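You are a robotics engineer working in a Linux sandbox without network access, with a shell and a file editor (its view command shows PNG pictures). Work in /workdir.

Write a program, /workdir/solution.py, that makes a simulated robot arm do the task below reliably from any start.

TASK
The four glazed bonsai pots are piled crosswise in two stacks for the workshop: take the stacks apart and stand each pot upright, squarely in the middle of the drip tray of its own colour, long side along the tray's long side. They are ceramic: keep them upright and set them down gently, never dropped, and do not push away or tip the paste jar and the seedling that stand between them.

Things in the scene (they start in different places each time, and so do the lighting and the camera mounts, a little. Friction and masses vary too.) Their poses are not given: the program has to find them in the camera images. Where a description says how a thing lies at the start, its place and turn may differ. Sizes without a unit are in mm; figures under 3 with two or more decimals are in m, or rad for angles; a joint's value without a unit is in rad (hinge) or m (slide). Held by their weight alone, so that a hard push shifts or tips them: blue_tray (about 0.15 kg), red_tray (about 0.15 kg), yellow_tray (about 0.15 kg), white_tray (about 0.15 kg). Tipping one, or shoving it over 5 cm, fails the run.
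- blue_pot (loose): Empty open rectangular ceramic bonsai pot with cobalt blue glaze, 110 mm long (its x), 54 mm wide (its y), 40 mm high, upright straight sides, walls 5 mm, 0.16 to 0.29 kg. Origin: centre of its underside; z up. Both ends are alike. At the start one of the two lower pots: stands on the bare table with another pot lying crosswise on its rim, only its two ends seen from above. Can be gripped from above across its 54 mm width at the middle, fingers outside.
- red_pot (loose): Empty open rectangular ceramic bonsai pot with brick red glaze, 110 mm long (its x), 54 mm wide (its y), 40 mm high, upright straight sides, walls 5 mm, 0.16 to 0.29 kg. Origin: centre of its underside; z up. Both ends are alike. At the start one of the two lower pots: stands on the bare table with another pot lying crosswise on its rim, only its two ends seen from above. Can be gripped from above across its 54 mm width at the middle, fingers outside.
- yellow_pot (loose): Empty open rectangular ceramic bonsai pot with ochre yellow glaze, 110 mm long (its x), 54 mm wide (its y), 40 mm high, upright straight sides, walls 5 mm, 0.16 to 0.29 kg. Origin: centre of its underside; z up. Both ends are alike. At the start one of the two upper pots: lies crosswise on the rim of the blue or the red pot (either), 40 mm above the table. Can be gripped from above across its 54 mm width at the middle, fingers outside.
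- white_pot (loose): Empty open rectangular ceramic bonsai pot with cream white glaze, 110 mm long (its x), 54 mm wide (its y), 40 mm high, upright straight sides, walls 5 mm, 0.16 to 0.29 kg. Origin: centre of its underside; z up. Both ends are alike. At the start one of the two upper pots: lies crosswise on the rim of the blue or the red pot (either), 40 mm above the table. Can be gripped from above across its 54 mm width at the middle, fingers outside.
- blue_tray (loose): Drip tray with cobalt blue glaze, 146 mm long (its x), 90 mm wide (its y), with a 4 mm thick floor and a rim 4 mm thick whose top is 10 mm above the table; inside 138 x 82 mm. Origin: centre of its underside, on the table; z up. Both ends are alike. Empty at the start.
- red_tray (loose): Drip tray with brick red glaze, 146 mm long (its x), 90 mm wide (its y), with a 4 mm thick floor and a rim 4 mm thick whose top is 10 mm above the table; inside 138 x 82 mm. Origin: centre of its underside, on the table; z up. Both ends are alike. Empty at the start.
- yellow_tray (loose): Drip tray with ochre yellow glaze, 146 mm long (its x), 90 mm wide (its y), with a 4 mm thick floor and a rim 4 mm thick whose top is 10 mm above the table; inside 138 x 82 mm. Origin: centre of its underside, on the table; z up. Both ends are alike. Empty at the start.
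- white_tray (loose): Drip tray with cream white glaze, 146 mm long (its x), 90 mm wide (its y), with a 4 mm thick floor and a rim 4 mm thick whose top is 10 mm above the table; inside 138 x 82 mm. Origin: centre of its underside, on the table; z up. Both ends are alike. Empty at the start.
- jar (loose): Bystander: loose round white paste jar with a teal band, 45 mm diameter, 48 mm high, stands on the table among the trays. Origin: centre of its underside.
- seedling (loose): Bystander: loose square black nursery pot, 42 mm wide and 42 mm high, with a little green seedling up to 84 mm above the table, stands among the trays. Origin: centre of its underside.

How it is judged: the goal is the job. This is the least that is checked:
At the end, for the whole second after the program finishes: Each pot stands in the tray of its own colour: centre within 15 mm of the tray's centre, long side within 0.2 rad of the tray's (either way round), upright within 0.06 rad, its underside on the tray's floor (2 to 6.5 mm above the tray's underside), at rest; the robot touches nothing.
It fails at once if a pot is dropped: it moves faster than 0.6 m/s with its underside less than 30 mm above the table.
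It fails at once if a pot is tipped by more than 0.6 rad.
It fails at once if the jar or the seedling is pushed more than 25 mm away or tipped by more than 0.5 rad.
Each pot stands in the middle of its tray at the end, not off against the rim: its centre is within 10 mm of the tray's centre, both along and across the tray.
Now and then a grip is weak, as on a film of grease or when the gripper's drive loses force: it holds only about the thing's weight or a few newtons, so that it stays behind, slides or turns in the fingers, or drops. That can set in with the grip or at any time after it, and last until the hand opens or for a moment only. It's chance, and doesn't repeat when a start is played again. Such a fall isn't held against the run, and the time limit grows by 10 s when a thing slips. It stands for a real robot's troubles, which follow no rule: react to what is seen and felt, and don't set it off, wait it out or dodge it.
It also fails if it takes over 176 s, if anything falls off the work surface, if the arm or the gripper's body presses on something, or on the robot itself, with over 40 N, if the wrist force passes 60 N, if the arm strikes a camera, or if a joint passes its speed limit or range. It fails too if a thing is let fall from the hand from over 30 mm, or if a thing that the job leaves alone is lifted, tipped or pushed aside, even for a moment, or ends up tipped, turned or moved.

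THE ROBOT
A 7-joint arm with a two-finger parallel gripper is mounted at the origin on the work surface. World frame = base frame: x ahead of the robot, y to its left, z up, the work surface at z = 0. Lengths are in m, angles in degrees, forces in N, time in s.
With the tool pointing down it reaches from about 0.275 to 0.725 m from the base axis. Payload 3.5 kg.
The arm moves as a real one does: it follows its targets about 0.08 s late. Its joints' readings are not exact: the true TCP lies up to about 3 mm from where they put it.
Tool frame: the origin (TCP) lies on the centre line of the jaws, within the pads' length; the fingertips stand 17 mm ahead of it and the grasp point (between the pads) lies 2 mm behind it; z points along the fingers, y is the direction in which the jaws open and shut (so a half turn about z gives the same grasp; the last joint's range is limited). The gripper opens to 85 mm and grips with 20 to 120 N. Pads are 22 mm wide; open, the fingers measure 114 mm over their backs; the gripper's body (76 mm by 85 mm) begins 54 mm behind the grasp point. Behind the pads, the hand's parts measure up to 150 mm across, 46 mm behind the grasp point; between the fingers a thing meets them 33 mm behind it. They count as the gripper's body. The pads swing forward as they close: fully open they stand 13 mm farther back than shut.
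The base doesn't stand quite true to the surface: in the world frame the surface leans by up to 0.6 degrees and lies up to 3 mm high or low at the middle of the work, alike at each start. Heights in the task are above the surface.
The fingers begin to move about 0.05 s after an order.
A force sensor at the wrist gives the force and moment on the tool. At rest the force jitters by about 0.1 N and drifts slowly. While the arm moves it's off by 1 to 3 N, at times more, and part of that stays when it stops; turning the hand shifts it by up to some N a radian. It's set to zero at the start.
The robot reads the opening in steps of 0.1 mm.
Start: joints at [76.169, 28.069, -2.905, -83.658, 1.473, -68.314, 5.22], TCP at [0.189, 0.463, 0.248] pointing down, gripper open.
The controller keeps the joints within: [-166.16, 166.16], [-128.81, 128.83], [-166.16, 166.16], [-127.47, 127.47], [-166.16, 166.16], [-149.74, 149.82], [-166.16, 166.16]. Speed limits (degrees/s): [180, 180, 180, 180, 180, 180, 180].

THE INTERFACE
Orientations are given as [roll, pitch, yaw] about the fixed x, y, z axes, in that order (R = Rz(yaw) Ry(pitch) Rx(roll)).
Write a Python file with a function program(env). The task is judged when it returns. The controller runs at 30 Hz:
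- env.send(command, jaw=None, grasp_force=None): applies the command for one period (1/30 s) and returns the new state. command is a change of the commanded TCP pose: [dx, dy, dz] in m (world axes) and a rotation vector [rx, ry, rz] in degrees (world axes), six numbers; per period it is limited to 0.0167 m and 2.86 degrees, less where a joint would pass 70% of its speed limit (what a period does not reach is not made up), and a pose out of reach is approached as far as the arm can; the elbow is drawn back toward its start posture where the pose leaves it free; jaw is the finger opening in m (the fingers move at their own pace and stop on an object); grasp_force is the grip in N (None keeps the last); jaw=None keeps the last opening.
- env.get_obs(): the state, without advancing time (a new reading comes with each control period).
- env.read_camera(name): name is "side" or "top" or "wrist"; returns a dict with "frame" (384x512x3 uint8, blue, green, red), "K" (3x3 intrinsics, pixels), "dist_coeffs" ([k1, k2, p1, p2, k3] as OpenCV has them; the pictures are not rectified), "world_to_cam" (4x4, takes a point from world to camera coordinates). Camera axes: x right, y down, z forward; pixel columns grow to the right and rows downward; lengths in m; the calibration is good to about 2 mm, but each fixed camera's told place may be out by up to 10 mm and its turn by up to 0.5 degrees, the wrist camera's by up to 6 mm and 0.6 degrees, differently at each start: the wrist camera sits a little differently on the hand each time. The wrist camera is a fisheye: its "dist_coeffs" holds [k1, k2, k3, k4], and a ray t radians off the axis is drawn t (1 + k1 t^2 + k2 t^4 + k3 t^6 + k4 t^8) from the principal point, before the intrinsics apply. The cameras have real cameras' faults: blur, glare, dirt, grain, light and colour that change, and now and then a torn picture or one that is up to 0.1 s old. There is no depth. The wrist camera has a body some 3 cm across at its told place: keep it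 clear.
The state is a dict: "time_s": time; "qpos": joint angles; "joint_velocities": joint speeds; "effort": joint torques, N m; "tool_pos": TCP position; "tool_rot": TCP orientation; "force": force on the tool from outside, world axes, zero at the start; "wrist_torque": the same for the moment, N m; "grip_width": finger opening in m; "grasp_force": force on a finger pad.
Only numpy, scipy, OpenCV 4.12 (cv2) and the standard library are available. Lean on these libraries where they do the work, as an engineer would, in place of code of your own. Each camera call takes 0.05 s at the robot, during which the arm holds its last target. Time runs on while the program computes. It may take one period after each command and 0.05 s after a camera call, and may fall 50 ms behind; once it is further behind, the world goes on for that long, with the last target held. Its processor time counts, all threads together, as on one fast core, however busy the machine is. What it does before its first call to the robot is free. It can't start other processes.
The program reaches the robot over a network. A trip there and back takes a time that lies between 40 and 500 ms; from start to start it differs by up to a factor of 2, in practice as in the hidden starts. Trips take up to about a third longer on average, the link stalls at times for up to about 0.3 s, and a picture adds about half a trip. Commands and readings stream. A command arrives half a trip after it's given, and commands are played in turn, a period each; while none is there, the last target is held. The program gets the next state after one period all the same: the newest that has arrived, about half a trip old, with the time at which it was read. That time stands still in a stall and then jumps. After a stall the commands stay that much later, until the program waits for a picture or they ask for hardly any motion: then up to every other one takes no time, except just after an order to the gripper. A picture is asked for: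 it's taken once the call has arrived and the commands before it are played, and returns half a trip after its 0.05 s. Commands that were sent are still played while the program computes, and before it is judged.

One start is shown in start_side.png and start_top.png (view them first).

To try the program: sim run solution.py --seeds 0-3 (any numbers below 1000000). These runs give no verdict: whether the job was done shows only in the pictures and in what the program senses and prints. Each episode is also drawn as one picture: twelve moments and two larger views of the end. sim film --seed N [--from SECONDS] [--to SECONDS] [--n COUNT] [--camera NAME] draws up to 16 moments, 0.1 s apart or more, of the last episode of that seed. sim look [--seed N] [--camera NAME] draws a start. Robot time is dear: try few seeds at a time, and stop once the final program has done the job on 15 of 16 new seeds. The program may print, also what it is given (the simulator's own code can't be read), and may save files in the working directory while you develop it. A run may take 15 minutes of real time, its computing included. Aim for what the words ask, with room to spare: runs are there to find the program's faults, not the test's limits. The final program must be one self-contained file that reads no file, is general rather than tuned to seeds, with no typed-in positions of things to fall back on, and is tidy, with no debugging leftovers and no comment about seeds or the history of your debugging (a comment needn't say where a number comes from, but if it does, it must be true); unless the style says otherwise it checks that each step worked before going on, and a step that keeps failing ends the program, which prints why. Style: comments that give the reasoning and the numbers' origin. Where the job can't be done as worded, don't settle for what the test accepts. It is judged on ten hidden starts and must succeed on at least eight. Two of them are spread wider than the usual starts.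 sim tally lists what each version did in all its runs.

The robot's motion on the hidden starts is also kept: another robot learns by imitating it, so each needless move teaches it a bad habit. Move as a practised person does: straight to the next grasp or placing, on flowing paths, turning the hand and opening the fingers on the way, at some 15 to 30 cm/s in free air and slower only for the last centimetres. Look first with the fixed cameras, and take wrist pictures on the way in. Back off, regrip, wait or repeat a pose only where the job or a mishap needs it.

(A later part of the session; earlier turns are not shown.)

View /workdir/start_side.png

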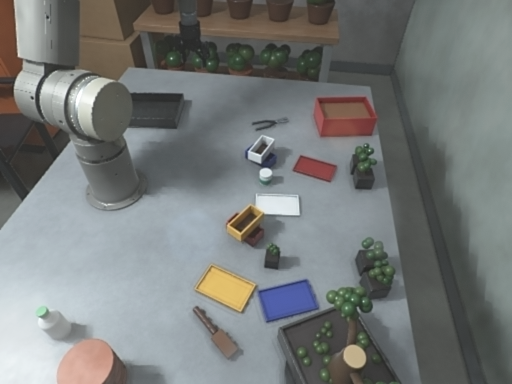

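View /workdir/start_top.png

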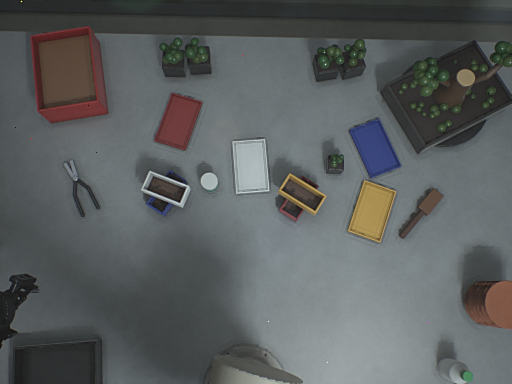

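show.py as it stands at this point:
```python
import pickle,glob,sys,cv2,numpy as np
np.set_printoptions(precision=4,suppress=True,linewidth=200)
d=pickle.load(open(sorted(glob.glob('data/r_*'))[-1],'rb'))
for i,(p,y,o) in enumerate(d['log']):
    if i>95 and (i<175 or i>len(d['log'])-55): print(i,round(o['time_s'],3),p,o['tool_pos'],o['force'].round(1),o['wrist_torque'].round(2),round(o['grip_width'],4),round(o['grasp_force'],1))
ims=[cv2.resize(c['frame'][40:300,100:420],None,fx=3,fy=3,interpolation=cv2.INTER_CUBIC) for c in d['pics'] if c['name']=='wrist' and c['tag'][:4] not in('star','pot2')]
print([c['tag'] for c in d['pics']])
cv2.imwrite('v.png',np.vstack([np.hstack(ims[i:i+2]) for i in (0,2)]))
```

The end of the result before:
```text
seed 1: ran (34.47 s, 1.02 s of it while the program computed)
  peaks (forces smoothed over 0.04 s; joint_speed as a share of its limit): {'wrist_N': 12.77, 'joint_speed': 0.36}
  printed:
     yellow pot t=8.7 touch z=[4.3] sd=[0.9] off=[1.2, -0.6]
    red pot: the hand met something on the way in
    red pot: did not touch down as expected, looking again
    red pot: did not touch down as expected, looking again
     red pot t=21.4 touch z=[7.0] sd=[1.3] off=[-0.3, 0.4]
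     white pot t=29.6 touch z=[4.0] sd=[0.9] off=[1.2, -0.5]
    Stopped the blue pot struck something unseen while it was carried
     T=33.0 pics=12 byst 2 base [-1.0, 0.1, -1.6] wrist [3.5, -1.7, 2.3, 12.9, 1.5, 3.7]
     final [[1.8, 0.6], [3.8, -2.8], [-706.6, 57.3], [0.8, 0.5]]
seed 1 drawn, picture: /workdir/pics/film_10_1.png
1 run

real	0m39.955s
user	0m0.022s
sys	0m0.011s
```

```bash
cd /workdir; cat > show.py <<'E'
import pickle,glob,sys,cv2,numpy as np
np.set_printoptions(precision=4,suppress=True,linewidth=200)
d=pickle.load(open(sorted(glob.glob('data/r_*'))[int(sys.argv[1])],'rb'))
a,b=float(sys.argv[2]),float(sys.argv[3]);st=int(sys.argv[4]) if len(sys.argv)>4 else 1
pk={p['k']:p['name'] for p in d['pics']}
for i,(c,k,o) in enumerate(d['log']):
    if a<o['time_s']<b:
        if i in pk:print('PIC',pk[i])
        if i%st==0 or k['jaw']:print(i,round(o['time_s'],2),(c[:3]*1000).round(1),k['jaw'] or '',(o['tool_pos']*1000).round(1),o['force'].round(1),round(o['grip_width']*1000,1),round(o['grasp_force'],1))
E
python3 show.py -1 8 22 2;  python3 show.py -1 31.5 35
```

View /workdir/pics/film_10_1.png

```text
180 8.05 [ 0.   0.  -0.1]  [430.8 102.6  34.9] [-1.   0.2 -2.1] 53.7 21.6
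182 8.11 [ 0.   0.  -0.1]  [430.8 102.7  34.8] [-0.8  0.  -1.8] 53.7 21.6
184 8.18 [ 0.  0. -0.]  [430.8 102.6  34.6] [-0.7  0.1 -1.9] 53.7 21.5
186 8.25 [ 0.   0.  -0.1]  [430.8 102.6  34.3] [-1.2  0.3 -2. ] 53.7 21.5
188 8.32 [ 0.   0.  -0.1]  [430.8 102.6  34. ] [-1.2 -0.1 -1.9] 53.7 21.6
190 8.38 [ 0.   0.  -0.1]  [430.7 102.5  33.8] [-1.1 -0.  -1.6] 53.7 21.6
192 8.45 [ 0.   0.  -0.1]  [430.7 102.5  33.6] [-0.9  0.1 -2.1] 53.7 21.6
194 8.52 [ 0.   0.  -0.1]  [430.8 102.5  33.4] [-1.3  0.2 -1.8] 53.7 21.6
196 8.58 [ 0.   0.  -0.1]  [430.8 102.5  33.1] [-1.1  0.3 -2. ] 53.7 21.6
198 8.64 [ 0.   0.  -0.1]  [430.8 102.5  32.9] [-1.3  0.2 -1.8] 53.7 21.5
200 8.72 [ 1.2 -0.5  1.3]  [430.8 102.5  32.8] [-2.1  0.7  2.9] 53.7 22.1
201 8.75 [0. 0. 0.] 0.066 [430.8 102.5  32.8] [-2.6  1.   5.4] 53.7 22.4
202 8.78 [0. 0. 0.]  [430.8 102.5  32.8] [-2.8  1.1  6.9] 53.7 22.6
204 8.83 [0. 0. 0.]  [430.9 102.5  32.8] [-3.7  1.5 11.3] 53.7 23.0
206 8.92 [ 0. -0.  0.]  [431.1 102.3  32.8] [-3.9  1.7  7.9] 53.7 22.6
208 8.98 [ 0.6 -0.3  4.8]  [431.5 101.7  32.8] [-1.2  0.1 -0.2] 59.5 0.0
210 9.05 [ 0.  -0.   0.2]  [432.  101.6  33.1] [-0.3  0.1 -0.1] 65.8 0.0
212 9.11 [ 0.  -0.   0.8]  [432.1 101.9  33.1] [-1.2 -0.2 -0.1] 66.0 0.0
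214 9.18 [ 0.  -0.   2.1]  [432.  101.9  33.6] [-0.1  0.5 -0.8] 66.0 0.0
216 9.25 [ 0.  -0.   3.6]  [431.7 101.7  37.1] [-1.   0.1  1.2] 66.0 0.0
218 9.32 [0.  0.  4.4]  [432.7 101.9  39. ] [-0.8  0.7 -0.2] 66.0 0.0
220 9.38 [0.1 0.6 4.1]  [432.3 101.7  40.6] [-1.5  0.1 -0.8] 66.0 0.0
222 9.45 [0.4 2.1 2.8]  [431.  101.3  44.3] [-1.5  0.8 -1.3] 66.0 0.0
224 9.52 [0.8 4.2 1.4]  [430.4 101.1  51.4] [-2.   0.3 -0.9] 66.0 0.0
226 9.58 [1.2 6.3 0.4]  [431.6 101.2  61.2] [-1.5  1.4  1.7] 66.0 0.0
228 9.65 [1.5 7.7 0. ]  [433.4 102.8  70.4] [-0.6 -1.6  0.8] 66.0 0.0
230 9.71 [1.6 8.3 0. ]  [434.8 106.7  75.9] [-0.8 -0.6  1.9] 66.0 0.0
232 9.78 [1.6 8.3 0. ]  [436.6 115.7  79.1] [-1.3 -2.3  1.8] 66.0 0.0
234 9.85 [1.6 8.3 0. ] 0.08 [439.1 128.6  80.3] [-0.8 -1.6  1.6] 66.0 0.0
236 9.92 [1.6 8.3 0. ]  [441.9 144.8  80.1] [-1.4  0.4 -0.4] 66.0 0.0
238 9.98 [1.6 8.3 0. ]  [444.8 161.9  79.7] [-0.5  0.9 -1. ] 66.0 0.0
240 10.05 [1.6 8.3 0. ]  [447.8 178.9  79.5] [1.6 0.7 1.9] 67.4 0.0
242 10.12 [1.6 8.3 0. ]  [450.8 195.6  79.4] [-0.2 -0.8  1.6] 76.3 0.0
244 10.17 [1.6 8.3 0. ]  [453.1 208.   79.4] [-1.3  0.9  1.8] 79.8 0.0
246 10.25 [1.6 8.3 0. ]  [457.  228.8  79.3] [-0.2  0.1  1.6] 80.0 0.0
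248 10.32 [1.5 8.1 0. ]  [460.1 245.4  79.3] [ 0.8 -2.   0.2] 80.0 0.0
250 10.38 [1.4 7.1 0. ]  [463.2 262.   79.2] [-0.1 -0.5  0.3] 80.0 0.0
252 10.45 [1.  5.3 0. ]  [466.3 278.6  79.1] [-1.  -0.2  2.4] 80.0 0.0
254 10.52 [0.6 3.1 0. ]  [469.3 295.1  79. ] [-0.1 -2.3 -1.1] 80.0 0.0
256 10.58 [0.2 1.2 0. ]  [472.3 311.2  78.9] [-0.3  1.7 -0.4] 80.0 0.0
258 10.65 [0.  0.2 0. ]  [474.7 325.5  78.6] [-0.2  0.6 -1. ] 80.0 0.0
260 10.72 [0. 0. 0.]  [476.5 336.1  78.3] [-1.2  0.5  0.7] 80.0 0.0
262 10.77 [0. 0. 0.]  [477.3 340.8  78.1] [-1.6  1.9 -0.4] 80.0 0.0
PIC wrist
264 11.14 [-0.  -0.  -0.2]  [478.5 342.8  77.7] [-0.7  0.2 -0.4] 80.0 0.0
266 11.21 [-0.  -0.1 -0.8]  [478.6 342.8  77.9] [-0.7  0.   0.1] 80.0 0.0
268 11.28 [-0.1 -0.1 -2.1]  [478.6 342.8  78. ] [-0.8  0.1 -0.1] 80.0 0.0
270 11.33 [-0.1 -0.2 -3.6]  [478.5 342.8  77.9] [-0.8  0.2 -0.1] 80.0 0.0
272 11.41 [-0.1 -0.2 -4.8]  [478.5 342.7  77.6] [-0.6 -0.1 -0.2] 80.0 0.0
274 11.47 [-0.1 -0.1 -5.1]  [478.8 343.1  76.4] [-0.6 -0.5 -0.3] 80.0 0.0
276 11.54 [-0.  -0.  -4.2]  [479.8 343.6  73.6] [-1.6 -0.3  1.9] 80.0 0.0
278 11.61 [-0.   0.  -2.8]  [479.7 343.2  66.1] [-1.9  0.1  0.7] 80.0 0.0
280 11.68 [-0.   0.  -1.4]  [478.8 342.4  55.1] [-1.7 -1.  -0.5] 80.0 0.0
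282 11.74 [-0.   0.  -0.4]  [477.5 341.4  43.4] [-0.4 -1.   0.2] 80.0 0.0
284 11.81 [-0.  0. -0.]  [476.5 340.8  33.9] [-0.9  0.3 -0.8] 80.0 0.0
285 11.84 [0. 0. 0.] 0.035 [476.3 340.7  30.6] [-1.2 -0.5  0.4] 80.0 0.0
286 11.88 [0. 0. 0.]  [476.4 340.7  28.4] [-1.7  0.1 -0.3] 80.0 0.0
288 11.94 [0. 0. 0.]  [476.9 341.   26.5] [-0.6 -0.3 -0.3] 80.0 0.0
290 12.01 [0. 0. 0.]  [477.7 341.4  26.8] [ 0.  -0.6  0.3] 80.0 0.0
292 12.06 [0. 0. 0.]  [477.9 341.4  26.7] [-0.4  0.   0. ] 76.5 0.0
294 12.14 [0. 0. 0.]  [477.5 341.3  26.4] [-0.8  0.1 -0.1] 65.1 0.0
296 12.21 [0. 0. 0.]  [477.7 341.7  26.8] [-0.6  3.5 -0.4] 55.3 0.0
298 12.28 [ 0. -0.  0.]  [477.8 341.7  27.2] [-0.8  0.4 -2.3] 53.7 22.6
300 12.34 [ 0.  -0.   0.4]  [477.7 341.6  27.1] [-0.5 -0.  -2.2] 53.7 22.6
302 12.41 [ 0.  -0.   1.4]  [477.6 341.5  27. ] [-1.4 -0.3 -1.8] 53.7 22.6
304 12.47 [ 0.  -0.   2.9]  [477.6 341.5  27. ] [-1.1 -0.1 -2.2] 53.7 22.6
306 12.54 [ 0.  -0.1  4.3]  [477.5 341.5  27.1] [-1.3 -0.1 -2.2] 53.7 22.6
308 12.6 [ 0.1 -0.6  5.3]  [477.8 341.7  27.8] [-1.   0.6 -2.6] 53.7 22.6
310 12.68 [ 0.4 -2.1  5.7]  [477.4 341.5  30.9] [-0.9  0.7 -2.2] 53.7 22.6
312 12.74 [ 0.8 -4.3  5.7]  [476.6 340.7  36.7] [-1.8 -0.9 -2.4] 53.7 22.6
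314 12.81 [ 1.1 -6.4  5.7]  [476.1 340.   45.6] [-1.3  0.3 -3.8] 53.7 22.6
316 12.88 [ 1.4 -7.9  5.7]  [476.9 339.3  57.1] [-0.4  0.3 -3.5] 53.7 22.6
318 12.94 [ 1.5 -8.5  5.7]  [478.9 336.6  69.8] [ 0.1  2.3 -1.6] 53.7 22.6
320 12.99 [ 1.5 -8.5  5.3]  [481.1 332.   79.2] [ 0.4  0.7 -1.8] 53.7 22.6
322 13.07 [ 1.5 -8.5  4.3]  [484.1 316.5  93.8] [-1.2  2.8 -2.5] 53.7 22.6
324 13.14 [ 1.5 -8.5  2.8]  [486.9 299.3 105.2] [-0.9  3.5 -1.2] 53.7 22.6
326 13.21 [ 1.5 -8.5  1.4]  [490.3 281.2 116.7] [ 0.5  0.6 -0.5] 53.7 22.6
328 13.28 [ 1.5 -8.5  0.4]  [493.7 263.9 127.4] [ 0.9  1.7 -2. ] 53.7 22.6
330 13.34 [ 1.5 -8.5  0. ]  [497.2 247.  136.2] [ 0.8 -0.9 -2.8] 53.7 22.6
332 13.41 [ 1.5 -8.5 -0. ]  [500.4 230.1 142. ] [-1.1 -0.4 -2.7] 53.7 22.6
334 13.47 [ 1.5 -8.5 -0. ]  [502.7 215.1 144.4] [-1.6 -1.6 -1.3] 53.7 22.6
336 13.54 [ 1.5 -8.5 -0. ]  [505.2 195.5 144.8] [-2.   0.2 -1.9] 53.7 22.6
338 13.6 [ 1.5 -8.5 -0. ]  [507.5 180.6 144.4] [-1.4 -1.2 -3.2] 53.7 22.6
340 13.67 [ 1.5 -8.5 -0. ]  [510.3 163.5 144.1] [ 0.7  0.5 -3.3] 53.7 22.6
342 13.74 [ 1.5 -8.5 -0. ]  [513.5 144.3 143.9] [ 0.4 -0.6 -1.6] 53.7 22.6
344 13.81 [ 1.5 -8.5 -0. ]  [516.5 127.3 143.9] [ 0.2 -1.3 -3.1] 53.7 22.6
346 13.88 [ 1.5 -8.5 -0. ]  [519.5 110.3 143.9] [ 0.4 -0.4 -2.3] 53.7 22.6
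348 13.94 [ 1.5 -8.5 -0. ]  [522.4  93.3 143.9] [-1.4  1.  -2.6] 53.7 22.6
350 14.0 [ 1.5 -8.5 -0. ]  [524.9  78.4 143.8] [-1.  -0.4 -2.7] 53.7 22.6
352 14.07 [ 1.5 -8.5 -0. ]  [527.5  58.9 143.9] [-0.7 -0.1 -2.9] 53.7 22.6
354 14.13 [ 1.5 -8.5 -0. ]  [530.2  43.8 144.4] [-0.2 -0.1 -2.4] 53.7 22.6
356 14.21 [ 1.5 -8.5 -0. ]  [533.5  24.3 144.7] [-1.3 -0.6 -0.6] 53.7 22.6
358 14.28 [ 1.5 -8.5 -0. ]  [536.4   7.2 144.7] [-1.3 -0.5 -0.7] 53.7 22.6
360 14.32 [ 1.5 -8.5 -0. ]  [538.5  -5.4 144.6] [-2.1  0.9 -1.6] 53.7 22.6
362 14.41 [ 1.5 -8.5 -0. ]  [542.1 -26.6 144.5] [-1.   1.5 -1.9] 53.7 22.6
364 14.47 [ 1.5 -8.5 -0. ]  [545.  -43.6 144.4] [-2.5  2.8 -3.1] 53.7 22.6
366 14.54 [ 1.5 -8.5 -0. ]  [547.9 -60.7 144.4] [-1.1  1.3 -2.9] 53.7 22.6
368 14.61 [ 1.5 -8.5 -0. ]  [550.8 -77.7 144.3] [-0.   1.  -2.5] 53.7 22.6
370 14.68 [ 1.5 -8.5 -0. ]  [553.6 -94.7 144.3] [ 0.4  0.7 -2.5] 53.7 22.6
372 14.73 [ 1.5 -8.5 -0. ]  [ 556.1 -109.5  144.2] [-2.2  0.3 -2.4] 53.7 22.6
374 14.79 [ 1.5 -8.5 -0. ]  [ 558.6 -124.4  144.1] [ 0.5 -0.6 -2.4] 53.7 22.6
376 14.88 [ 1.5 -8.5 -0. ]  [ 562.2 -145.6  144. ] [-0.5 -0.8 -0.8] 53.7 22.6
378 14.94 [ 1.5 -8.5 -0. ]  [ 565.1 -162.6  143.9] [-1.9 -1.1 -3.7] 53.7 22.6
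380 15.01 [ 1.5 -8.5 -0. ]  [ 567.9 -179.6  143.9] [-1.1 -1.2 -1.2] 53.7 22.6
382 15.07 [ 1.5 -8.4 -0. ]  [ 570.8 -196.6  143.8] [-0.3 -0.3 -1.5] 53.7 22.6
384 15.14 [ 1.4 -7.9 -0.1]  [ 573.6 -213.6  143.7] [-1.2 -0.7 -2.2] 53.7 22.6
386 15.21 [ 1.1 -6.4 -0.4]  [ 576.5 -230.6  143.6] [-2.2 -0.8 -4.3] 53.7 22.6
388 15.28 [ 0.7 -4.2 -1.4]  [ 579.3 -247.5  143.5] [-1.6  1.6 -3.3] 53.7 22.6
390 15.34 [ 0.3 -2.1 -2.9]  [ 582.1 -264.4  143.4] [-1.1 -1.1 -3.8] 53.7 22.6
392 15.41 [ 0.1 -0.6 -4.3]  [ 584.6 -280.3  143. ] [ 0.3 -0.8 -1.1] 53.7 22.5
394 15.47 [-0.  -0.  -5.3]  [ 586.7 -293.6  141.9] [-0.8 -2.  -0.9] 53.7 22.5
396 15.53 [-0.   0.  -5.3]  [ 588.1 -301.5  139.3] [-1.4 -0.6 -1.5] 53.7 22.5
398 15.61 [-0.   0.  -4.3]  [ 588.6 -305.7  132.5] [-2.1 -1.3 -2.2] 53.7 22.6
400 15.68 [-0.   0.  -2.9]  [ 590.1 -305.3  123.1] [-1.2  0.3 -2.9] 53.7 22.6
402 15.74 [-0.   0.  -1.4]  [ 589.  -303.1  113.5] [-1.6  2.7 -5.8] 53.7 22.6
404 15.81 [-0.   0.  -0.4]  [ 589.3 -303.5  107.8] [-1.   0.3 -2.3] 53.7 22.6
406 15.87 [-0.  0. -0.]  [ 590.8 -304.1  100.5] [-0.8 -1.4 -1.3] 53.7 22.6
408 15.94 [0. 0. 0.]  [ 589.5 -302.5   89.2] [ 0.4 -0.2 -4. ] 53.7 22.6
PIC wrist
410 16.4 [-0.  0. -0.]  [ 589.4 -303.6   82.2] [-1.2  0.1 -2.5] 53.7 22.6
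412 16.47 [ 0.   0.  -0.4]  [ 589.4 -303.8   82.5] [-1.1  0.1 -2.8] 53.7 22.6
414 16.53 [ 0.   0.  -1.4]  [ 589.4 -303.9   82.6] [-1.3  0.3 -2.7] 53.7 22.6
416 16.59 [ 0.1  0.  -2.7]  [ 589.4 -304.    82.6] [-1.4  0.3 -2.6] 53.7 22.6
418 16.66 [ 0.1  0.1 -4.1]  [ 589.6 -304.    82.5] [-1.5  0.1 -2.1] 53.7 22.6
420 16.73 [ 0.1  0.  -4.9]  [ 590.4 -304.3   81.2] [-1.3  0.5 -1.8] 53.7 22.6
422 16.8 [ 0.   0.  -4.6]  [ 592.  -303.8   77.8] [-0.7  0.4 -1.5] 53.7 22.6
424 16.86 [ 0.   0.  -3.5]  [ 592.8 -303.2   72.7] [ 0.3  0.4 -2.9] 53.7 22.6
426 16.93 [-0.  0. -2.]  [ 592.2 -303.4   64.9] [ 0.6  0.2 -0.9] 53.7 22.6
428 17.0 [-0.   0.  -0.8]  [ 590.5 -303.5   54.2] [-1.4  0.1 -1.9] 53.7 22.6
430 17.07 [-0.   0.  -0.2]  [ 589.3 -303.1   45.7] [-3.3  0.7 -4.3] 53.7 22.6
432 17.13 [ 0.   0.  -0.1]  [ 589.9 -303.1   40.2] [-1.6  1.  -2.8] 53.7 22.6
434 17.2 [ 0.   0.  -0.1]  [ 590.5 -302.9   36.2] [-0.8  0.8 -4. ] 53.7 22.6
436 17.27 [ 0.   0.  -0.1]  [ 590.6 -303.    34.7] [-1.4  1.6  5.1] 53.7 23.5
438 17.33 [ 0. -0.  0.]  [ 590.7 -303.2   34.7] [-2.2  1.2  4.6] 53.7 23.5
440 17.4 [-0.   0.   0.4]  [ 590.8 -303.4   34.7] [-2.2  1.2  4.7] 53.7 23.5
442 17.47 [-0.1  0.   1.4]  [ 591.  -303.7   34.6] [-1.   1.4  5. ] 53.7 23.5
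444 17.53 [-0.2  0.   2.8]  [ 591.1 -303.8   34.6] [-2.2  0.8  1.8] 53.7 23.2
446 17.58 [-0.2  0.   4.2]  [ 591.5 -304.    34.9] [-0.7  0.5 -1.9] 53.7 22.7
448 17.66 [-0.1  0.   5.1]  [ 590.8 -304.    34.9] [-1.2  0.2 -2.8] 53.7 22.6
450 17.73 [-0.1 -0.   4.8]  [ 589.  -303.2   36.1] [-1.   1.3 -4.4] 53.7 22.6
452 17.8 [ 0.  -0.   3.6]  [ 588.4 -302.8   42.1] [-1.4  0.2 -4. ] 53.7 22.6
454 17.87 [ 0.  -0.   2.1]  [ 589.  -302.8   52. ] [ 0.4  0.5 -2.8] 53.7 22.6
456 17.93 [ 0.  -0.   0.8]  [ 590.  -303.6   64.2] [-0.5  1.9 -2.6] 53.7 22.6
458 18.0 [ 0.  -0.   0.2]  [ 591.1 -304.4   75.4] [-1.1  0.  -1.4] 53.7 22.6
460 18.06 [0. 0. 0.]  [ 591.6 -304.7   82.3] [-0.3  0.9 -1.3] 53.7 22.6
462 18.13 [0. 0. 0.]  [ 591.6 -304.3   86.3] [-0.8  0.3 -1.6] 53.7 22.6
PIC wrist
464 18.54 [ 0.  -0.  -0.2]  [ 590.8 -303.7   86.2] [-1.3  0.1 -2.3] 53.7 22.6
466 18.61 [ 0.  -0.  -0.9]  [ 590.6 -303.6   86. ] [-1.2  0.4 -3. ] 53.7 22.6
468 18.68 [ 0.  -0.  -2.1]  [ 590.7 -303.7   86.1] [-0.9 -0.2 -2.7] 53.7 22.6
470 18.74 [ 0.  -0.  -3.7]  [ 590.7 -303.8   86.2] [-1.1 -0.1 -2.6] 53.7 22.6
472 18.81 [ 0.  -0.  -4.9]  [ 590.7 -303.8   86. ] [-1.1  0.1 -2.4] 53.7 22.6
474 18.88 [ 0.  -0.  -5.2]  [ 591.2 -303.9   84.4] [-1.3 -0.1 -0.8] 53.7 22.6
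476 18.93 [-0.  -0.  -4.4]  [ 591.9 -303.9   80.6] [-0.6 -0.7 -0.9] 53.7 22.6
478 19.01 [-0.  -0.  -2.9]  [ 592.  -303.5   71.5] [-1.6  0.3 -2. ] 53.7 22.6
480 19.07 [-0.  -0.  -1.4]  [ 591.3 -303.    60.4] [-1.7 -0.6 -3. ] 53.7 22.6
482 19.14 [-0.  -0.  -0.4]  [ 590.1 -302.8   48.9] [-1.6 -1.5 -4.2] 53.7 22.6
484 19.21 [-0. -0. -0.]  [ 589.2 -302.6   39.4] [-1.8 -0.5 -3.6] 53.7 22.6
486 19.27 [ 0.   0.  -0.1]  [ 589.1 -302.8   33.9] [0.7 1.1 3.7] 53.7 23.6
488 19.34 [0. 0. 0.]  [ 589.8 -303.5   32.9] [-2.   1.7  3.6] 53.7 23.5
490 19.4 [ 0.  -0.   0.4]  [ 590.1 -304.1   33. ] [-1.4  0.7  2.7] 53.7 23.4
492 19.48 [ 0.  -0.   1.4]  [ 590.3 -304.5   33.1] [-1.5  0.6  3.2] 53.7 23.4
494 19.54 [ 0.  -0.1  2.9]  [ 589.9 -304.3   33.2] [-0.1 -1.  -0.4] 53.7 23.0
496 19.6 [ 0.  -0.1  4.4]  [ 588.7 -303.9   33. ] [-1.3 -0.1  0.1] 53.7 22.9
498 19.68 [ 0.  -0.   5.3]  [ 588.2 -303.6   33.4] [-2.1 -0.2 -3. ] 53.7 22.7
500 19.74 [ 0. -0.  5.]  [ 587.7 -303.3   36.2] [-1.6 -0.5 -4.1] 53.7 22.7
502 19.81 [ 0.  -0.   3.7]  [ 588.  -303.3   42.7] [ 0.2 -1.1 -4.2] 53.7 22.7
504 19.88 [0.  0.  2.2]  [ 589.  -303.4   52.9] [-0.7  0.3 -3.8] 53.7 22.7
506 19.94 [0.  0.  0.9]  [ 590.3 -303.9   65.1] [-1.4 -0.1 -2.7] 53.7 22.7
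508 20.01 [0.  0.  0.2]  [ 591.6 -304.3   76.4] [-1.7 -0.6 -1.6] 53.7 22.7
510 20.07 [0. 0. 0.]  [ 592.4 -304.2   84.3] [-2.1  0.3 -0.9] 53.7 22.7
512 20.14 [0. 0. 0.]  [ 592.2 -304.    87.7] [-1.1  0.7 -1.3] 53.7 22.7
PIC wrist
514 20.55 [-0.   0.  -0.2]  [ 591.  -303.9   87.6] [-0.8 -0.  -2.4] 53.7 22.7
516 20.61 [-0.   0.  -0.9]  [ 590.8 -303.8   87.4] [-1.2 -0.3 -2.9] 53.7 22.7
518 20.68 [-0.   0.  -2.2]  [ 590.8 -303.8   87.3] [-0.9 -0.3 -2.3] 53.7 22.7
520 20.75 [-0.   0.  -3.8]  [ 590.7 -303.8   87. ] [-1.3 -0.2 -2.6] 53.7 22.7
522 20.82 [-0.  0. -5.]  [ 590.6 -303.8   86.6] [-1.5 -0.3 -2.3] 53.7 22.7
524 20.88 [-0.   0.  -5.3]  [ 591.5 -304.1   85. ] [-2.  -1.2 -1.9] 53.7 22.7
526 20.95 [-0.  -0.  -4.5]  [ 592.4 -304.2   80.3] [-1.  -0.7 -1.7] 53.7 22.7
528 21.02 [-0. -0. -3.]  [ 592.1 -303.7   71.3] [-0.5  0.4 -1.1] 53.7 22.7
530 21.08 [-0.  -0.  -1.5]  [ 590.9 -303.3   59.6] [-1.8 -1.  -3.1] 53.7 22.7
532 21.15 [-0.  -0.  -0.4]  [ 589.6 -303.    47.7] [-0.9  0.5 -4.8] 53.7 22.7
534 21.22 [-0. -0. -0.]  [ 588.7 -302.7   38.4] [-2.7  0.1 -4.5] 53.7 22.7
536 21.28 [ 0.   0.  -0.1]  [ 588.6 -302.6   33.3] [-0.9  0.6 -4.6] 53.7 22.7
538 21.35 [-0.1  0.4 -0.2]  [ 589.4 -303.2   32.6] [-2.9  0.8  1.9] 53.7 23.3
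539 21.38 [0. 0. 0.] 0.066 [ 589.9 -303.6   32.9] [-1.1 -0.2 -0.8] 53.7 22.9
540 21.42 [0. 0. 0.]  [ 590.1 -303.8   32.9] [-1.   0.4  0.2] 53.7 22.9
542 21.48 [0. 0. 0.]  [ 590.1 -303.8   32.8] [-1.6  0.6  1. ] 53.7 23.2
544 21.54 [0. 0. 0.]  [ 590.2 -303.8   32.9] [-1.2  0.3  0.3] 53.7 23.0
546 21.61 [0.  0.  0.4]  [ 589.7 -303.7   33. ] [-1.7  0.1  0.3] 59.5 0.0
548 21.68 [0.  0.  1.4]  [ 590.  -303.8   33.5] [-0.9  0.1  0.6] 65.9 0.0
550 21.75 [0.  0.  2.9]  [ 590.  -304.    33.5] [-1.2  0.   0. ] 66.0 0.0
552 21.82 [0.  0.  4.4]  [ 589.8 -303.9   33.5] [-1.   0.4  0.3] 66.0 0.0
554 21.88 [0.  0.  5.4]  [ 589.3 -303.6   33.6] [-1.3 -0.1  0.1] 66.0 0.0
556 21.95 [-0.   0.   5.7]  [ 588.  -303.1   34.7] [-1.3  0.2 -1.9] 66.0 0.0
PIC wrist
819 31.8 [-0. -0. -0.]  [ 447.4 -173.9   78.6] [-1.5  0.4 -0.2] 80.0 0.0
820 31.82 [-0.   0.  -0.2]  [ 447.5 -173.9   78.7] [-1.5  0.4  0.1] 80.0 0.0
821 31.85 [-0.   0.  -0.4]  [ 447.5 -173.9   78.7] [-1.5  0.5  0.1] 80.0 0.0
822 31.9 [-0.   0.  -0.8]  [ 447.5 -173.9   78.7] [-1.4  0.3 -0.1] 80.0 0.0
823 31.93 [-0.1  0.1 -1.4]  [ 447.4 -173.9   78.6] [-1.4  0.5 -0. ] 80.0 0.0
824 31.96 [-0.1  0.1 -2. ]  [ 447.4 -173.8   78.5] [-1.3  0.7 -0. ] 80.0 0.0
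825 32.0 [-0.1  0.1 -2.8]  [ 447.3 -173.8   78.3] [-1.3  0.4  0. ] 80.0 0.0
826 32.03 [-0.1  0.1 -3.5]  [ 447.1 -173.8   78.2] [-1.3  0.3  0. ] 80.0 0.0
827 32.07 [-0.1  0.1 -4.1]  [ 447.1 -173.8   78. ] [-1.2  0.4 -0. ] 80.0 0.0
828 32.1 [-0.1  0.1 -4.7]  [ 447.2 -173.9   77.6] [-1.4  0.5 -0. ] 80.0 0.0
829 32.13 [-0.1  0.1 -4.9]  [ 447.4 -174.    76.9] [-1.6 -0.   0.1] 80.0 0.0
830 32.17 [-0.1  0.1 -4.9]  [ 447.8 -174.1   75.7] [-1.4 -0.1  0.8] 80.0 0.0
831 32.2 [-0.   0.  -4.7]  [ 448.5 -174.2   74. ] [-1.8 -0.3  0.7] 80.0 0.0
832 32.23 [-0.   0.  -4.1]  [ 449.3 -174.2   71.5] [-1.5 -0.4  1. ] 80.0 0.0
833 32.26 [-0.   0.  -3.5]  [ 449.6 -174.2   69.1] [-2.2 -0.1  1.4] 80.0 0.0
834 32.29 [-0.  -0.  -2.8]  [ 449.4 -174.1   65.1] [-0.7  0.1  1.2] 80.0 0.0
835 32.33 [-0. -0. -2.]  [ 448.7 -173.8   59. ] [-0.9  0.5  0.9] 80.0 0.0
836 32.36 [-0.  -0.  -1.4]  [ 448.  -173.7   55. ] [-2.1  0.8  1.3] 80.0 0.0
837 32.4 [-0.  -0.  -0.8]  [ 447.1 -173.6   48.3] [-1.   0.4 -1.8] 80.0 0.0
838 32.43 [-0.  -0.  -0.4]  [ 446.5 -173.4   43.3] [-1.8  1.3 -1.8] 80.0 0.0
839 32.47 [-0.  -0.  -0.2]  [ 446.1 -173.2   38.7] [-1.4 -0.  -0.9] 80.0 0.0
840 32.49 [-0. -0. -0.]  [ 445.9 -173.    35.8] [-1.8  0.7 -1.1] 80.0 0.0
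841 32.53 [0. 0. 0.] 0.035 [ 445.7 -172.8   31.9] [-1.3  0.  -1.5] 80.0 0.0
842 32.57 [0. 0. 0.]  [ 445.6 -172.7   29.8] [-1.  0. -1.] 80.0 0.0
843 32.6 [0. 0. 0.]  [ 445.7 -172.7   28.6] [-1.1 -0.2 -0.9] 80.0 0.0
844 32.62 [0. 0. 0.]  [ 445.9 -172.7   28.2] [-1.3  0.1 -0.3] 80.0 0.0
845 32.66 [0. 0. 0.]  [ 446.2 -172.7   28. ] [-1.   0.1 -0.2] 80.0 0.0
846 32.7 [0. 0. 0.]  [ 446.5 -172.7   28.2] [-1.3  0.1  0.6] 80.0 0.0
847 32.73 [0. 0. 0.]  [ 446.7 -172.6   28.2] [-1.1 -0.1  0.5] 77.6 0.0
848 32.77 [0. 0. 0.]  [ 446.5 -172.5   28.1] [-1.6  0.3  0.7] 73.2 0.0
849 32.8 [0. 0. 0.]  [ 446.3 -172.3   28. ] [-1.5  0.7  0.1] 68.7 0.0
850 32.83 [0. 0. 0.]  [ 446.4 -172.4   28. ] [-1.2  0.3  0.1] 63.9 0.0
851 32.86 [0. 0. 0.]  [ 446.4 -172.5   28.2] [-1.   0.4  0.6] 60.2 0.0
852 32.9 [0. 0. 0.]  [ 446.2 -172.7   28.3] [-0.7  3.8  0.9] 54.1 1.2
853 32.93 [0. 0. 0.]  [ 446.3 -173.3   28.6] [ 0.6 -0.6 -0.8] 53.7 22.6
854 32.97 [0. 0. 0.]  [ 445.8 -173.3   28.4] [-0.6  1.8 16.3] 53.7 24.9
855 33.0 [ 0.3 -0.7  5. ]  [ 445.9 -173.3   28.5] [-0.3  0.  -1.4] 53.7 22.6
```

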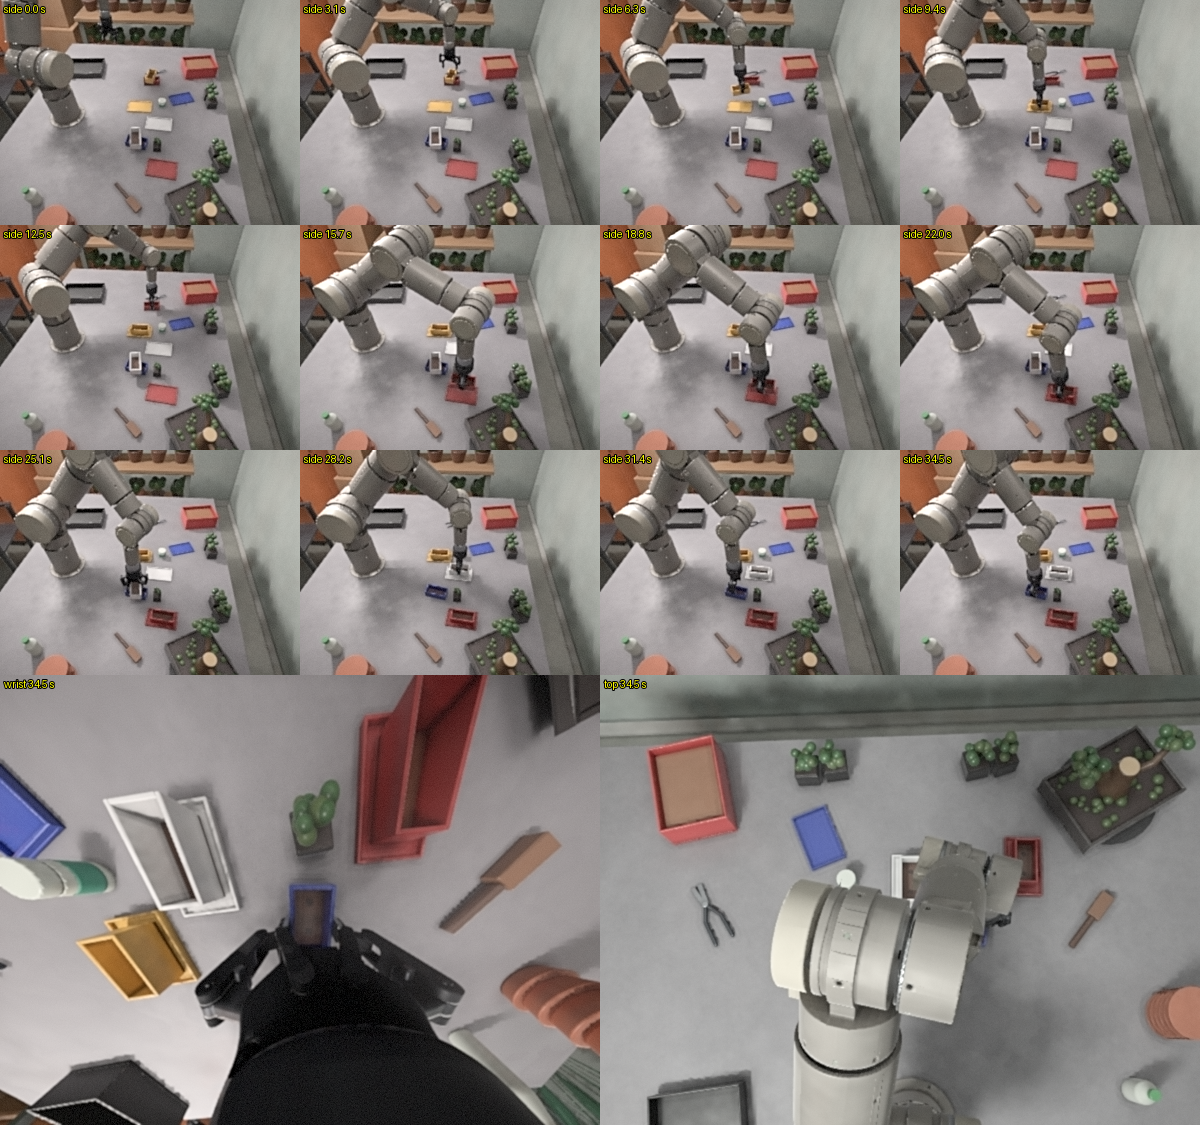

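```bash
cd /workdir; cat > replay.py <<'E'
"""re-run the estimator on a log; motion is skipped ahead to the logged events"""
import pickle,glob,sys,cv2,numpy as np,solution as S,dbg
np.set_printoptions(precision=1,suppress=True,linewidth=200)
d=pickle.load(open(sorted(glob.glob('data/r_*'))[int(sys.argv[1])],'rb'))
class Env:
    i=0
    def nxt(s,k):
        if s.i>=len(d['calls']) or d['calls'][s.i][0]!=k: raise S.GiveUp('diverged at %d'%s.i)
        s.i+=1;return d['calls'][s.i-1][1]
    def send(s,*a,**k):return s.nxt('s')
    def get_obs(s):return s.nxt('o')
    def read_camera(s,n):s.last=s.nxt('c');return s.last
e=Env();ims=[]
m=S.Scene.measure
def meas(s,p,n,slack=None):
    pl,sl=s.expect(p,n);f=s.fit(p,n,0. if slack is None else slack);P=s.covariance[s.slot[n],s.slot[n]].trace();r=m(s,p,n,slack)
    if f and (p.camera=='wrist' or len(sys.argv)>2):print('  ',p.camera,n,'HELD' if n==s.held else '',r,'sup %.2f n %d'%(f.support,f.seen),'innov',S.twist(S.inv(pl)@f.pose)*1000,'rms %.2f'%np.sqrt((f.errors**2).sum()),'LOOSE' if s.covariance[s.slot[n],s.slot[n]].trace()>P*1.05 else '')
    return r
S.Scene.measure=meas
la=S.Job.look_around
def look(j,p,done):
    la(j,p,done);s=j.scene
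    print('t',round(j.robot.state['time_s'],1),done,'base',S.twist(s.poses['base'])[2:5]*1000,'wrist',S.twist(s.poses['wrist'])*1000,'arm',S.twist(s.poses['arm'])*1000,'held',S.twist(s.poses[s.held]@S.DOWN)*1000 if s.held else '')
    if p.camera=='wrist':ims.append(dbg.draw(S,s,p,e.last['frame'],3)[240:800,420:1110])
S.Job.look_around=look
S.program(e)
ims+=[ims[0]*0]*3
cv2.imwrite('v.png',np.vstack([np.hstack(ims[i:i+3]) for i in range(0,len(ims)-3,3)]))
E
python3 replay.py -1; python3 show.py -1 0 40 | grep -E "0\.035|0\.066" 
```

View /workdir/v.png

```text
t 1.3 [] base [ 0.5 -3.3 -3.4] wrist [0. 0. 0. 0. 0. 0.] arm [0. 0. 0. 0. 0. 0.] held 
   wrist yellow pot  True sup 0.71 n 38 innov [-15.1  -6.6   3.4  -2.2   1.3  13.9] rms 2.60 
   wrist red pot  False sup 0.43 n 35 innov [ 0.3  0.3  1.2  2.  -2.3  5.2] rms 2.74 
t 3.4 ['yellow pot'] base [-0.2 -3.5 -2.1] wrist [-2.8 -7.4  0.2  3.7 -1.8  0.2] arm [ 0.8 -0.3  0.1  0.1  0.1  0.1] held 
   wrist yellow pot HELD True sup 0.60 n 48 innov [-1.1  7.3  1.3 -0.8 22.1  2.8] rms 2.25 
   wrist yellow tray  True sup 1.00 n 22 innov [  4.5  -5.    0.7  -1.3  -1.5 -13.7] rms 0.96 
   wrist white tray  True sup 0.76 n 95 innov [ 0.2  0.3 -0.1 -1.4  1.9  2.9] rms 1.23 
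   wrist blue tray  True sup 0.85 n 84 innov [ 0.5  0.  -1.8 -1.   8.4  0.8] rms 1.65 
   wrist white pot  True sup 0.63 n 109 innov [-0.7 -0.7 -1.8 -0.9 -4.6  1.6] rms 3.83 
   wrist blue pot  False sup 0.43 n 49 innov [-0.1  0.3  0.3  0.4 -0.5  0.6] rms 2.34 
   wrist red pot  False sup 0.39 n 122 innov [ 0.4 -0.   0.4 -1.3 -0.7  0.3] rms 2.99 
t 6.9 ['yellow pot', 'yellow tray'] base [-0.5 -1.5 -2.8] wrist [ 4.1 -4.   2.1  6.3 -1.7  1.1] arm [-0.8 -1.   0.1  0.2  0.4  0. ] held [-3.5 -0.3 29.  -2.3 -1.2 -3.5]
red pot: the hand met something on the way in
   wrist red pot  True sup 0.75 n 68 innov [-0.4  2.4  0.1  0.6 -2.5  2.8] rms 3.85 
   wrist yellow tray  True sup 0.86 n 35 innov [ 1.  -0.1 -0.5  1.3 -0.1  2.3] rms 2.31 
   wrist blue tray  True sup 0.65 n 95 innov [ 0.2 -0.1 -0.8  2.9  1.9  0.1] rms 2.67 
   wrist yellow pot  False sup 0.28 n 29 innov [ 3.7  1.3 -0.1  0.2  0.1 21.8] rms 1.49 
t 11.1 ['red pot'] base [-0.8 -1.6 -4.4] wrist [ 3.9 -3.5  2.8  7.1 -0.6  3.4] arm [-0.4 -1.1 -0.2 -0.5  0.6  0.7] held 
   wrist red pot HELD True sup 0.75 n 44 innov [ -4.4  -0.1   3.    4.8 116.1  -1.8] rms 2.52 LOOSE
   wrist red tray  True sup 1.00 n 28 innov [-0.2 -1.   0.7 -0.1 -0.4 -2.2] rms 0.84 
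   wrist white tray  False sup 0.29 n 91 innov [-0.2 -0.3 -1.4 -1.3 -0.5  1.1] rms 2.55 
t 16.3 ['red pot', 'red tray'] base [-0.8 -0.6 -3.9] wrist [ 3.7 -3.5  2.9  7.6  0.7  3.9] arm [ 0.  -0.4  0.1  0.1 -0.  -0.1] held [  -5.5    0.    25.3    3.9 -116.1    1.6]
red pot: did not touch down as expected, looking again
   wrist red pot HELD True sup 0.93 n 44 innov [-0.3  0.   0.6  2.2 11.2  0.9] rms 2.51 
   wrist red tray  True sup 1.00 n 25 innov [ 0.1 -0.6 -0.1 -0.   0.1 -0.5] rms 0.82 
   wrist white tray  True sup 0.53 n 95 innov [ 0.5  0.7  2.2  2.4  1.3 -0.9] rms 1.89 
t 18.4 ['red pot', 'red tray'] base [-1.   0.  -3.1] wrist [ 3.3 -3.2  3.   9.6  3.5  3.7] arm [-0.2 -0.1  0.3 -0.5  0.2 -0.7] held [  -5.7    0.    24.9    5.3 -121.8    0.6]
red pot: did not touch down as expected, looking again
   wrist red pot HELD True sup 0.85 n 46 innov [ 0.5  0.1 -1.4  1.9 -3.7 -0.2] rms 2.45 
   wrist red tray  True sup 1.00 n 25 innov [-0.1 -0.2 -0.2  0.1  0.2 -0.8] rms 0.66 
   wrist white tray  True sup 0.55 n 95 innov [ 0.5  0.4  1.1  1.1  0.7 -0.8] rms 1.65 
t 20.4 ['red pot', 'red tray'] base [-1.2  0.2 -2.6] wrist [ 3.2 -3.1  2.6 10.5  4.5  3.4] arm [-0.1  0.   0.2 -0.4  0.2 -0.7] held [  -5.5    0.    25.     6.9 -120.4    0.3]
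   wrist white pot  True sup 0.94 n 68 innov [-0.3  2.2 -0.9  1.  -3.4  3.2] rms 2.76 
   wrist red tray  True sup 0.99 n 95 innov [-0.1  0.4 -0.6  1.9  0.2  1.7] rms 2.31 
   wrist blue pot  True sup 0.61 n 33 innov [-0.3 -0.1 -0.  -0.7  0.7  9.2] rms 2.99 
   wrist red pot  False sup 0.33 n 132 innov [-3.4 -1.2  0.2 -1.3 -0.1  6.9] rms 2.42 
t 23.9 ['white pot'] base [-0.9  0.3 -1. ] wrist [ 3.2 -1.9  2.4 12.9  3.9  3.9] arm [ 0.1 -1.  -0.6  0.2  0.8  0.4] held 
   wrist white pot HELD True sup 0.66 n 44 innov [-2.3  0.  -0.1  1.5 45.3  0.6] rms 2.60 
   wrist white tray  True sup 1.00 n 27 innov [ 0.  -1.  -0.1  0.   0.1 -1.2] rms 0.90 
   wrist blue tray  True sup 0.77 n 108 innov [-0.5 -0.8 -2.4 -2.9  2.4  0.9] rms 2.69 
   wrist red tray  True sup 0.65 n 37 innov [ 0.2 -0.3  0.9 -1.3 -0.9 -0.7] rms 1.47 
   wrist red pot  False sup 0.22 n 76 innov [ 4.3 18.7 -0.6  0.5  0.8 31.7] rms 1.50 
t 27.5 ['white pot', 'white tray'] base [-0.8  0.7 -1.1] wrist [ 3.6 -1.9  2.2 12.6  1.4  3.7] arm [-0.1 -1.2 -0.7  2.4  0.6 -0.1] held [-1.2 -0.1 28.6  0.9 -2.  -2. ]
   wrist blue pot  True sup 0.65 n 62 innov [ 0.8  0.3 -0.4  0.1 -2.  -8.5] rms 3.58 
   wrist yellow tray  True sup 0.75 n 56 innov [0.3 0.3 0.6 0.3 0.5 0.2] rms 2.07 
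   wrist white tray  True sup 0.48 n 65 innov [-0.3  0.   0.1  0.  -0.   0.6] rms 2.86 
   wrist red tray  True sup 0.72 n 79 innov [ 0.4  0.2 -0.1  0.5 -1.4 -1.2] rms 2.92 
   wrist yellow pot  False sup 0.22 n 82 innov [ -0.7 -18.7  -0.6  -0.4  -0.5 -44.7] rms 1.87 
   wrist white pot  True sup 0.73 n 126 innov [ 2.6 -2.5 -0.1  1.8  1.3  3.2] rms 3.76 
   wrist red pot  False sup 0.44 n 131 innov [ 3.7  0.6  0.2 -1.2 -1.1  0.1] rms 2.30 
t 31.7 ['blue pot'] base [-1.   0.1 -1.6] wrist [ 3.5 -1.7  2.3 12.9  1.5  3.7] arm [ 0.3 -0.4 -0.1 -0.6  0.4  0.3] held 
Stopped: the blue pot struck something unseen while it was carried.
74 4.16 [0. 0. 0.] 0.035 [466.1 349.3  72.8] [ 0.7  0.5 -0.3] 80.0 0.0
201 8.75 [0. 0. 0.] 0.066 [430.8 102.5  32.8] [-2.6  1.   5.4] 53.7 22.4
285 11.84 [0. 0. 0.] 0.035 [476.3 340.7  30.6] [-1.2 -0.5  0.4] 80.0 0.0
539 21.38 [0. 0. 0.] 0.066 [ 589.9 -303.6   32.9] [-1.1 -0.2 -0.8] 53.7 22.9
628 24.7 [0. 0. 0.] 0.035 [ 443.  -176.7   72.3] [-1.4  2.6 -1.2] 80.0 0.0
764 29.61 [0. 0. 0.] 0.066 [555.1 -27.3  32.2] [-2.1  1.   4.6] 53.7 23.1
841 32.53 [0. 0. 0.] 0.035 [ 445.7 -172.8   31.9] [-1.3  0.  -1.5] 80.0 0.0
```

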